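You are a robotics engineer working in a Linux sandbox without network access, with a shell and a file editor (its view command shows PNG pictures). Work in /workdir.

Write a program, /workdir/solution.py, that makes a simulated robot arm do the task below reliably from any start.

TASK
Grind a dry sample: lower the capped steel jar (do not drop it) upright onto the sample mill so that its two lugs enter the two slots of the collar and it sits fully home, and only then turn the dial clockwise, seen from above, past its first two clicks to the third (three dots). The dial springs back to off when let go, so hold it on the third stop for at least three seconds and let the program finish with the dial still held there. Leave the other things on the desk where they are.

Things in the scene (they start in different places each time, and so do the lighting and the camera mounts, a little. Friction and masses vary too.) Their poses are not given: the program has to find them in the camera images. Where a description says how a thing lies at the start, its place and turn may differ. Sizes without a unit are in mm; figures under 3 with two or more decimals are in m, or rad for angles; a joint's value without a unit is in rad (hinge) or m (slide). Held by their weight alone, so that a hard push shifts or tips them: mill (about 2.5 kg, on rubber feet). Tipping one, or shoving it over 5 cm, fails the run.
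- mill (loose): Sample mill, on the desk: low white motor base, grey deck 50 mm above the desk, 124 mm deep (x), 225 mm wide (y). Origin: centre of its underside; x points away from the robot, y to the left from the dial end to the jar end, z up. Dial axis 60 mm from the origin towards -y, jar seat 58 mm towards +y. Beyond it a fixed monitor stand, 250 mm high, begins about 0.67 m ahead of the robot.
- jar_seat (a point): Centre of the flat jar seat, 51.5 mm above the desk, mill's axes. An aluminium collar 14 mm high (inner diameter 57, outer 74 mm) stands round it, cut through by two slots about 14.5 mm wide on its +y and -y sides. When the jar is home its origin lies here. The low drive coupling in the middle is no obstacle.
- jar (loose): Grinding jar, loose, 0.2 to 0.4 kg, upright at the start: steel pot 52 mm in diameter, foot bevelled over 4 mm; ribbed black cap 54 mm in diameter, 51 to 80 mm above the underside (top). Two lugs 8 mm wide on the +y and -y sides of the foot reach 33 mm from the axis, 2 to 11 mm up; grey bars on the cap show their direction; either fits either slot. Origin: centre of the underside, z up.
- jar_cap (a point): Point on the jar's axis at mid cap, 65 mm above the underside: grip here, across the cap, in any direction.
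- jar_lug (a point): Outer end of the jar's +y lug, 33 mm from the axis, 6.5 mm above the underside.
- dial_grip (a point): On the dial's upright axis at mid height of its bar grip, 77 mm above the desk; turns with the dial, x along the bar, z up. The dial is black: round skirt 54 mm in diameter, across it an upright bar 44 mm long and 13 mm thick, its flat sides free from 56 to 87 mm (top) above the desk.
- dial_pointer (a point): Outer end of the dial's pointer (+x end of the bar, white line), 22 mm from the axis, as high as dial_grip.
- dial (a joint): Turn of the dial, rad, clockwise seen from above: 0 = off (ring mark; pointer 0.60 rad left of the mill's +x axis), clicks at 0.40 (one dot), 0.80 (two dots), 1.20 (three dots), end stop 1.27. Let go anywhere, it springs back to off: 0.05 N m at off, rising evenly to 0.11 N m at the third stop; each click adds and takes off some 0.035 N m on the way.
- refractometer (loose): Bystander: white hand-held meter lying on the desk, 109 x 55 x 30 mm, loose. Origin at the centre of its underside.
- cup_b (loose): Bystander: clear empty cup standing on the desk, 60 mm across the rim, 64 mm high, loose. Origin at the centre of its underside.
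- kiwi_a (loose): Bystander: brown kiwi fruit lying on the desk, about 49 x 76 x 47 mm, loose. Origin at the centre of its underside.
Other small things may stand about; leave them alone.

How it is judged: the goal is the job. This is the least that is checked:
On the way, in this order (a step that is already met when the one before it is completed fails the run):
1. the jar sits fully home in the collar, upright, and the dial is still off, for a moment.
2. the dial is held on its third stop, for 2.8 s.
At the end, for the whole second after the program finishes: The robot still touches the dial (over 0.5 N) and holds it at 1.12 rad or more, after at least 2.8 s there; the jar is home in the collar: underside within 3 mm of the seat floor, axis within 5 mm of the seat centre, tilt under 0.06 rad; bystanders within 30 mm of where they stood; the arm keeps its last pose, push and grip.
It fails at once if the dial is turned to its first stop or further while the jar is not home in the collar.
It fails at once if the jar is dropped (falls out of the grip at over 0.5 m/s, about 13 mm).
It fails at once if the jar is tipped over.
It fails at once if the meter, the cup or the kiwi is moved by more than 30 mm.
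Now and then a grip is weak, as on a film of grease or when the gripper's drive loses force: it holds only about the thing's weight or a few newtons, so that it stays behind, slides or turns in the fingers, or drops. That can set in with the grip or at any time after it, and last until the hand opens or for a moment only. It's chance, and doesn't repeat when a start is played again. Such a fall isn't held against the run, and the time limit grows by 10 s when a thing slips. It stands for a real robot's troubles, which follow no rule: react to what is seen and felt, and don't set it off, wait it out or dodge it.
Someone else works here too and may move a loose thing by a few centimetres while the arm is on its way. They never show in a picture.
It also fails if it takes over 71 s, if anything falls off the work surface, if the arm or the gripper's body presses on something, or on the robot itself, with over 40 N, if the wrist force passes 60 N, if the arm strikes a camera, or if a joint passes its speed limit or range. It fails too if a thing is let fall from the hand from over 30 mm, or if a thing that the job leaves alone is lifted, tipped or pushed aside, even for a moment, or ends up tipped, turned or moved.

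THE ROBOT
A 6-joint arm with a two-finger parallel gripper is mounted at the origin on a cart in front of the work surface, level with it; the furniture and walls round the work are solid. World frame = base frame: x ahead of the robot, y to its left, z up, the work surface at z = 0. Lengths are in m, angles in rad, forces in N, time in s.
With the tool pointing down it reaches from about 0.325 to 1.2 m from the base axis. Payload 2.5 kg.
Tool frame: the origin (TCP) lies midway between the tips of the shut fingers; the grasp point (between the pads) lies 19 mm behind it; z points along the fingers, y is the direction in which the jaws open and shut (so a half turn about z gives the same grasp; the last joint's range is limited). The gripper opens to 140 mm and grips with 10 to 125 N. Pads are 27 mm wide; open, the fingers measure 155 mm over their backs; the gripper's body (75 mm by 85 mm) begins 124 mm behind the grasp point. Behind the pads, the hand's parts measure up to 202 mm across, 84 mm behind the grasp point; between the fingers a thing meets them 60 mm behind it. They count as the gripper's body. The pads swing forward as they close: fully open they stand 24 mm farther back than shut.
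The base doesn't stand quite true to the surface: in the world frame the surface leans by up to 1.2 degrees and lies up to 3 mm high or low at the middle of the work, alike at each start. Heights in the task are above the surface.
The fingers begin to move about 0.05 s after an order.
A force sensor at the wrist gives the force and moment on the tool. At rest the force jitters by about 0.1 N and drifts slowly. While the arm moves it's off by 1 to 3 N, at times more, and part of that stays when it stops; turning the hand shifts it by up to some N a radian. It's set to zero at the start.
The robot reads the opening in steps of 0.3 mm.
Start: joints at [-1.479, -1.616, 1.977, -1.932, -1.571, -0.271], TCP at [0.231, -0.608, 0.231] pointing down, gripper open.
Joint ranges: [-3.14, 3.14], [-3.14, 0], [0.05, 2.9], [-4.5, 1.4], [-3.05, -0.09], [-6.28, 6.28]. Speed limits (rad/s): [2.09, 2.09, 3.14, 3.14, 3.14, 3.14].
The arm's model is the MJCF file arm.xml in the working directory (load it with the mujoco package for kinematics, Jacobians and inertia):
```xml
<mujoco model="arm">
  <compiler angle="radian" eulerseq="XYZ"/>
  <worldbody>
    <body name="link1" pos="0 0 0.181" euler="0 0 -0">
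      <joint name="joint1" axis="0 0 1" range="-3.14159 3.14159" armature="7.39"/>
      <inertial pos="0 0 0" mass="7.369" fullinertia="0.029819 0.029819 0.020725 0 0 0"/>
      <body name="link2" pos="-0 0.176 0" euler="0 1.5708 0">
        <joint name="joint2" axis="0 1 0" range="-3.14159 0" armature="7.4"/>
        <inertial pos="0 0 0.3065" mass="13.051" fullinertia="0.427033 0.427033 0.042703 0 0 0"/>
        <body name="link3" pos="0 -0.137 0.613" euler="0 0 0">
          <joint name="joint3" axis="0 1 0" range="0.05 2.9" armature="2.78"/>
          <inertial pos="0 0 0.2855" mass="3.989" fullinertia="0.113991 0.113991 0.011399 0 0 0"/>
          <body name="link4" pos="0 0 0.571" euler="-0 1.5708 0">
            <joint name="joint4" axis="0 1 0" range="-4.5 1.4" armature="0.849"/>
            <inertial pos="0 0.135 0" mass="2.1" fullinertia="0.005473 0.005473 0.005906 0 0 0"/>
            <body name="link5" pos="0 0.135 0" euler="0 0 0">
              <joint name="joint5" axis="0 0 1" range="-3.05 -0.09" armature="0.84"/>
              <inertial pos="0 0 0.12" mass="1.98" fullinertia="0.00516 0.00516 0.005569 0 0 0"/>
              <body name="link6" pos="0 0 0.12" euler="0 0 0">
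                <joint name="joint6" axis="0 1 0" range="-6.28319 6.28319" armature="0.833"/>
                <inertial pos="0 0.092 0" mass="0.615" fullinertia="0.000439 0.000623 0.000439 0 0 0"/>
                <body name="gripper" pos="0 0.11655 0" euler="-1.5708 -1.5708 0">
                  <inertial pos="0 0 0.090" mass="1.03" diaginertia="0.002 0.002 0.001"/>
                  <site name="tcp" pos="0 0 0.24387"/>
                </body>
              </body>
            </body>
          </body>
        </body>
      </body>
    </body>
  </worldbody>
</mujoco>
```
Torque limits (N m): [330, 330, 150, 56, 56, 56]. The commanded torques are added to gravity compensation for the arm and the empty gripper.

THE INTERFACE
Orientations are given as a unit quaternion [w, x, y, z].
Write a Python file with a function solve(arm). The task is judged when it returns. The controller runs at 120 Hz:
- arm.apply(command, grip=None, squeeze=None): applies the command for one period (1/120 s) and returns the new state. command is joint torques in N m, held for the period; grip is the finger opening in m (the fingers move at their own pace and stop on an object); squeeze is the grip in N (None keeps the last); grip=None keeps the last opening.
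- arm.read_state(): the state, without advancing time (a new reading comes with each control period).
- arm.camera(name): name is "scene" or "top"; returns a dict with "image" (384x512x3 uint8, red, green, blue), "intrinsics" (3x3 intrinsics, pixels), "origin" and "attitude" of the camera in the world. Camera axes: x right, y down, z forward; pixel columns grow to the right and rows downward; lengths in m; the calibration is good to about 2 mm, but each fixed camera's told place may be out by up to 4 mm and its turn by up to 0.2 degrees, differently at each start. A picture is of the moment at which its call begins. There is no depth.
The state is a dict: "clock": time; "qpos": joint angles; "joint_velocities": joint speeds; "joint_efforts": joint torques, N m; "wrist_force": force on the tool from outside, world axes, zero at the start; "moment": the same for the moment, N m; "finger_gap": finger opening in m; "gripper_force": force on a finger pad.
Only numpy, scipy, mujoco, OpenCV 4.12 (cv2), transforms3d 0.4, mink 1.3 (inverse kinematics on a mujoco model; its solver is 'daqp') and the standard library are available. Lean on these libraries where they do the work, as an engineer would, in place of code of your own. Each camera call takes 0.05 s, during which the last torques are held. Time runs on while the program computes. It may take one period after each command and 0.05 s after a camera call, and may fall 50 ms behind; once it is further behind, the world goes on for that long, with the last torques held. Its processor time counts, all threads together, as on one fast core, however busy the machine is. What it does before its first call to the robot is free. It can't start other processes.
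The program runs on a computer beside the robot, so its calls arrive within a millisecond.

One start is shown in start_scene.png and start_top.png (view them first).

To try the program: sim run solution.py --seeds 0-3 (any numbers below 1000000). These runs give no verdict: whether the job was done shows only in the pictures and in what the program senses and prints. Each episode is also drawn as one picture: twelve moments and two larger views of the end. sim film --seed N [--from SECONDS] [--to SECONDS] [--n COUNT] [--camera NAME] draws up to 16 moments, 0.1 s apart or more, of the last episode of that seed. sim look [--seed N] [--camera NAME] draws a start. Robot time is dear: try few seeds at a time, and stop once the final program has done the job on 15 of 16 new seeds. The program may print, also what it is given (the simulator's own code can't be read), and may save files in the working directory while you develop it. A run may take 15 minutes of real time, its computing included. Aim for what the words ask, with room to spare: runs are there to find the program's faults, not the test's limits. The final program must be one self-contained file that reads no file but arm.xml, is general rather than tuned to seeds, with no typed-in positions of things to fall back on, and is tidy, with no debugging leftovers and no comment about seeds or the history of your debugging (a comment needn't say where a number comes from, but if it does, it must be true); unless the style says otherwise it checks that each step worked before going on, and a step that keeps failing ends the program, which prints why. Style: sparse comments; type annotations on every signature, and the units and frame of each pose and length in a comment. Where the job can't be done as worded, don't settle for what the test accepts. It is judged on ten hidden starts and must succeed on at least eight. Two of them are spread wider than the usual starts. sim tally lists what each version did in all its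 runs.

View /workdir/start_scene.png

View /workdir/start_top.png

```bash
cd /workdir; ls -la; sim --help; sim run --help; sim look --help; sim film --help; nproc; python -c "import matplotlib; print('mpl')"
```

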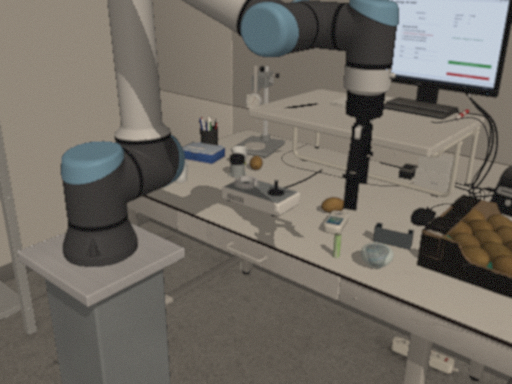

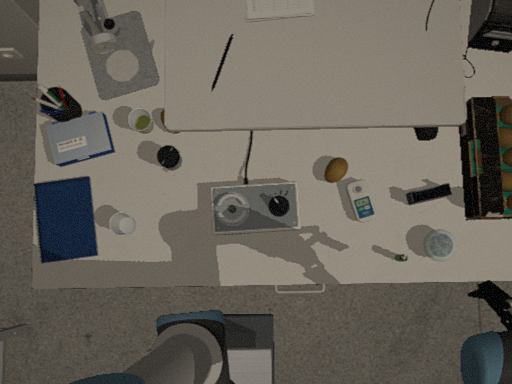

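```text
total 648
drwxr-xr-x  3 agent agent   4096 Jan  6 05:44 .
drwxr-xr-x 23 root  root    4096 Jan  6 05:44 ..
-rw-r--r--  1 agent agent   1916 Jan  1  1970 arm.xml
drwxr-xr-x  2 agent agent   4096 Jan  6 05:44 pics
-rw-r--r--  1 agent agent 311378 Jan  1  1970 start_scene.png
-rw-r--r--  1 agent agent 330749 Jan  1  1970 start_top.png
usage: sim [-h] {run,look,film,tally} ...

positional arguments:
  {run,look,film,tally}

options:
  -h, --help            show this help message and exit
usage: sim run [-h] [--seeds SEEDS] [--film] program

positional arguments:
  program

options:
  -h, --help     show this help message and exit
  --seeds SEEDS
  --film
usage: sim look [-h] [--seed SEED] [--camera CAMERA]

options:
  -h, --help       show this help message and exit
  --seed SEED
  --camera CAMERA
usage: sim film [-h] [--seed SEED] [--from START] [--to STOP] [--n N]
                [--camera CAMERA]

options:
  -h, --help       show this help message and exit
  --seed SEED
  --from START
  --to STOP
  --n N
  --camera CAMERA
4
Traceback (most recent call last):
  File "<string>", line 1, in <module>
    import matplotlib; print('mpl')
    ^^^^^^^^^^^^^^^^^
ModuleNotFoundError: No module named 'matplotlib'
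```

```bash
cd /workdir; mkdir -p dev; cat > dev/grab.py <<'E'
import numpy as np, pickle, time, os
def solve(arm):
    s=arm.read_state()
    d={n:[arm.camera(n) for _ in range(4)] for n in ("top","scene")}
    k=int(d['top'][0]['image'].astype(int).sum())
    pickle.dump(d,open(f"dev/cam_{k}.pkl","wb"))
    print("FILE",k)
    print(s)
    for n in d: print(n,{k:v for k,v in d[n][0].items() if k!='image'})
E
time sim run dev/grab.py --seeds 0-3; ls dev pics; sim look --seed 5 --camera top
```

```text
seed 0: ran (1.7 s)
  peaks (forces smoothed over 0.04 s; joint_speed as a share of its limit): {'wrist_N': 0.42, 'joint_speed': 0.0}
  printed:
    FILE 60742010
    {'clock': 0.0, 'qpos': array([-1.47901025, -1.61595602,  1.97833796, -1.93160095, -1.57080092,
           -0.2710362 ]), 'joint_velocities': array([ 7.39041460e-04, -4.26432532e-04, -1.49519401e-03, -6.18977781e-04,
           -1.23265952e-03, -4.96616730e-05]), 'joint_efforts': array([-4.17081709e-01, -3.86603873e+01, -4.50016623e+01, -4.30912908e+00,
            1.32335019e-02,  2.11836829e-03]), 'wrist_force': array([0., 0., 0.]), 'moment': array([-5.76904774e-05, -8.11723448e-04,  4.91019955e-04]), 'gripper_force': 0.0, 'finger_gap': 0.139956}
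    top {'intrinsics': array([[530.32380151,   0.        , 253.97275726],
           [  0.        , 530.32380151, 200.32753211],
           [  0.        ,   0.        ,   1.        ]]), 'origin': array([ 0.39775072, -0.13200867,  1.3809239 ]), 'attitude': array([-0.04076668,  0.70735443, -0.70510752,  0.02848115])}
    scene {'intrinsics': array([[519.98171645,   0.        , 261.86271077],
           [  0.        , 519.98171645, 182.93407267],
           [  0.        ,   0.        ,   1.        ]]), 'origin': array([-0.67675858, -1.12423986,  0.64515554]), 'attitude': array([-0.52245286,  0.73476695, -0.36762463,  0.22806289])}
seed 1: ran (1.7 s)
  peaks (forces smoothed over 0.04 s; joint_speed as a share of its limit): {'wrist_N': 0.42, 'joint_speed': 0.0}
  printed:
    FILE 59483067
    {'clock': 0.0, 'qpos': array([-1.4789933 , -1.61594048,  1.97831432, -1.93161782, -1.57079613,
           -0.27099136]), 'joint_velocities': array([-2.78109348e-04,  2.90587848e-04, -1.27825328e-03, -6.80259949e-05,
            1.59775368e-03,  1.23374906e-03]), 'joint_efforts': array([-4.15902047e-01, -3.86675207e+01, -4.49989699e+01, -4.30832121e+00,
            1.92447973e-02,  5.00821778e-03]), 'wrist_force': array([0., 0., 0.]), 'moment': array([0.00940834, 0.00627186, 0.00354516]), 'gripper_force': 0.0, 'finger_gap': 0.139956}
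    top {'intrinsics': array([[530.32380151,   0.        , 253.97275726],
           [  0.        , 530.32380151, 200.32753211],
           [  0.        ,   0.        ,   1.        ]]), 'origin': array([ 0.39997669, -0.14339656,  1.37779199]), 'attitude': array([ 0.03002878, -0.699585  ,  0.71359151, -0.02159303])}
    scene {'intrinsics': array([[519.98171645,   0.        , 261.86271077],
           [  0.        , 519.98171645, 182.93407267],
           [  0.        ,   0.        ,   1.        ]]), 'origin': array([-0.66141562, -1.10652904,  0.64995881]), 'attitude': array([-0.51898474,  0.73925573, -0.35841967,  0.23598972])}
seed 2: ran (1.7 s)
  peaks (forces smoothed over 0.04 s; joint_speed as a share of its limit): {'wrist_N': 0.42, 'joint_speed': 0.0}
  printed:
    FILE 60578528
    {'clock': 0.0, 'qpos': array([-1.47897048, -1.6159399 ,  1.97832522, -1.93160253, -1.57081457,
           -0.27097776]), 'joint_velocities': array([-0.00046153, -0.00062776,  0.00091314,  0.00052389,  0.00088504,
           -0.00113121]), 'joint_efforts': array([-4.17062167e-01, -3.86723159e+01, -4.50018749e+01, -4.30923752e+00,
            1.37271099e-02, -3.97614050e-03]), 'wrist_force': array([0., 0., 0.]), 'moment': array([-0.00014443,  0.00136683,  0.00103071]), 'gripper_force': 0.0, 'finger_gap': 0.139956}
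    top {'intrinsics': array([[530.32380151,   0.        , 253.97275726],
           [  0.        , 530.32380151, 200.32753211],
           [  0.        ,   0.        ,   1.        ]]), 'origin': array([ 0.38470572, -0.15047426,  1.40441738]), 'attitude': array([ 0.04106806, -0.69552184,  0.71689728, -0.02492137])}
    scene {'intrinsics': array([[519.98171645,   0.        , 261.86271077],
           [  0.        , 519.98171645, 182.93407267],
           [  0.        ,   0.        ,   1.        ]]), 'origin': array([-0.68069912, -1.12635359,  0.65572359]), 'attitude': array([-0.51622248,  0.74188683, -0.3561178 ,  0.23727285])}
seed 3: ran (1.7 s)
  peaks (forces smoothed over 0.04 s; joint_speed as a share of its limit): {'wrist_N': 0.42, 'joint_speed': 0.0}
  printed:
    FILE 60024113
    {'clock': 0.0, 'qpos': array([-1.47898692, -1.61594295,  1.97830829, -1.93160446, -1.57077331,
           -0.27100029]), 'joint_velocities': array([-0.00070377,  0.00076621,  0.00013876,  0.00081668, -0.00029678,
           -0.00078579]), 'joint_efforts': array([-4.21615183e-01, -3.86803722e+01, -4.50031004e+01, -4.30313449e+00,
            1.62941406e-02, -8.37708710e-04]), 'wrist_force': array([0., 0., 0.]), 'moment': array([-0.00740666,  0.00116009,  0.00564628]), 'gripper_force': 0.0, 'finger_gap': 0.139956}
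    top {'intrinsics': array([[530.32380151,   0.        , 253.97275726],
           [  0.        , 530.32380151, 200.32753211],
           [  0.        ,   0.        ,   1.        ]]), 'origin': array([ 0.40015141, -0.15093443,  1.39962435]), 'attitude': array([ 0.03675837, -0.70165164,  0.71128282, -0.02026188])}
    scene {'intrinsics': array([[519.98171645,   0.        , 261.86271077],
           [  0.        , 519.98171645, 182.93407267],
           [  0.        ,   0.        ,   1.        ]]), 'origin': array([-0.6717638 , -1.11520934,  0.65998637]), 'attitude': array([-0.51674297,  0.74653039, -0.34304752,  0.24080589])}
4 run
dev:
cam_59483067.pkl
cam_60024113.pkl
cam_60578528.pkl
cam_60742010.pkl
grab.py

pics:
picture: /workdir/pics/look_1.png

real	0m17.215s
user	0m0.032s
sys	0m0.014s
```

```bash
cd /workdir; sim run dev/grab.py --seeds 4-11 | grep FILE | awk '{print $2}' > dev/ids2; (echo 60742010; echo 59483067; echo 60578528; echo 60024113; cat dev/ids2) | awk '{system("mv dev/cam_"$1".pkl dev/s"NR-1".pkl")}'
cat > dev/v.py <<'E'
import pickle,numpy as np,cv2
T=[];S=[]
for i in range(12):
    d=pickle.load(open(f'dev/s{i}.pkl','rb'))
    a=np.array([x['image'] for x in d['top']],float); b=np.array([x['image'] for x in d['scene']],float)
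    print(a.std(0).mean(),b.std(0).mean())
    T.append(cv2.resize(a.mean(0)[90:300,80:440],None,fx=1.7,fy=1.7,interpolation=cv2.INTER_CUBIC))
    S.append(cv2.resize(b.mean(0)[120:240,170:370],None,fx=3,fy=3,interpolation=cv2.INTER_CUBIC))
    if i==0:
        cv2.imwrite('dev/z0.png',cv2.resize((a.mean(0)[110:260,130:330]/255)**.7*255,None,fx=8,fy=8,interpolation=cv2.INTER_CUBIC)[...,::-1])
        cv2.imwrite('dev/z1.png',cv2.resize((b.mean(0)[130:230,190:330]/255)**.7*255,None,fx=10,fy=10,interpolation=cv2.INTER_CUBIC)[...,::-1])
for n,L in (('T',T),('S',S)):
    cv2.imwrite(f'dev/{n}.png',np.vstack([np.hstack(L[i*3:i*3+3]) for i in range(4)])[...,::-1])
E
python dev/v.py
```

View /workdir/dev/T.png

View /workdir/dev/S.png

View /workdir/dev/z0.png

View /workdir/dev/z1.png

```text
2.1682664235715925 1.5797154598808931
2.21206013252366 1.6670688592861111
2.2084219216659933 1.6880490260263867
2.2070514524107363 1.735752799667579
2.1648390713634225 1.6811350591529628
2.2349612413282554 1.6952143825969987
2.328408130607896 1.636362954634414
2.4047734142752812 1.6193454917551164
2.1816892368361818 1.5789513288911006
2.1951421659730923 1.643119656556759
2.094642801313041 1.576863628259968
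2.245304814111545 1.7601481039924087
[ WARN:0@0.121] global loadsave.cpp:1063 imwrite_ Unsupported depth image for selected encoder is fallbacked to CV_8U.
```

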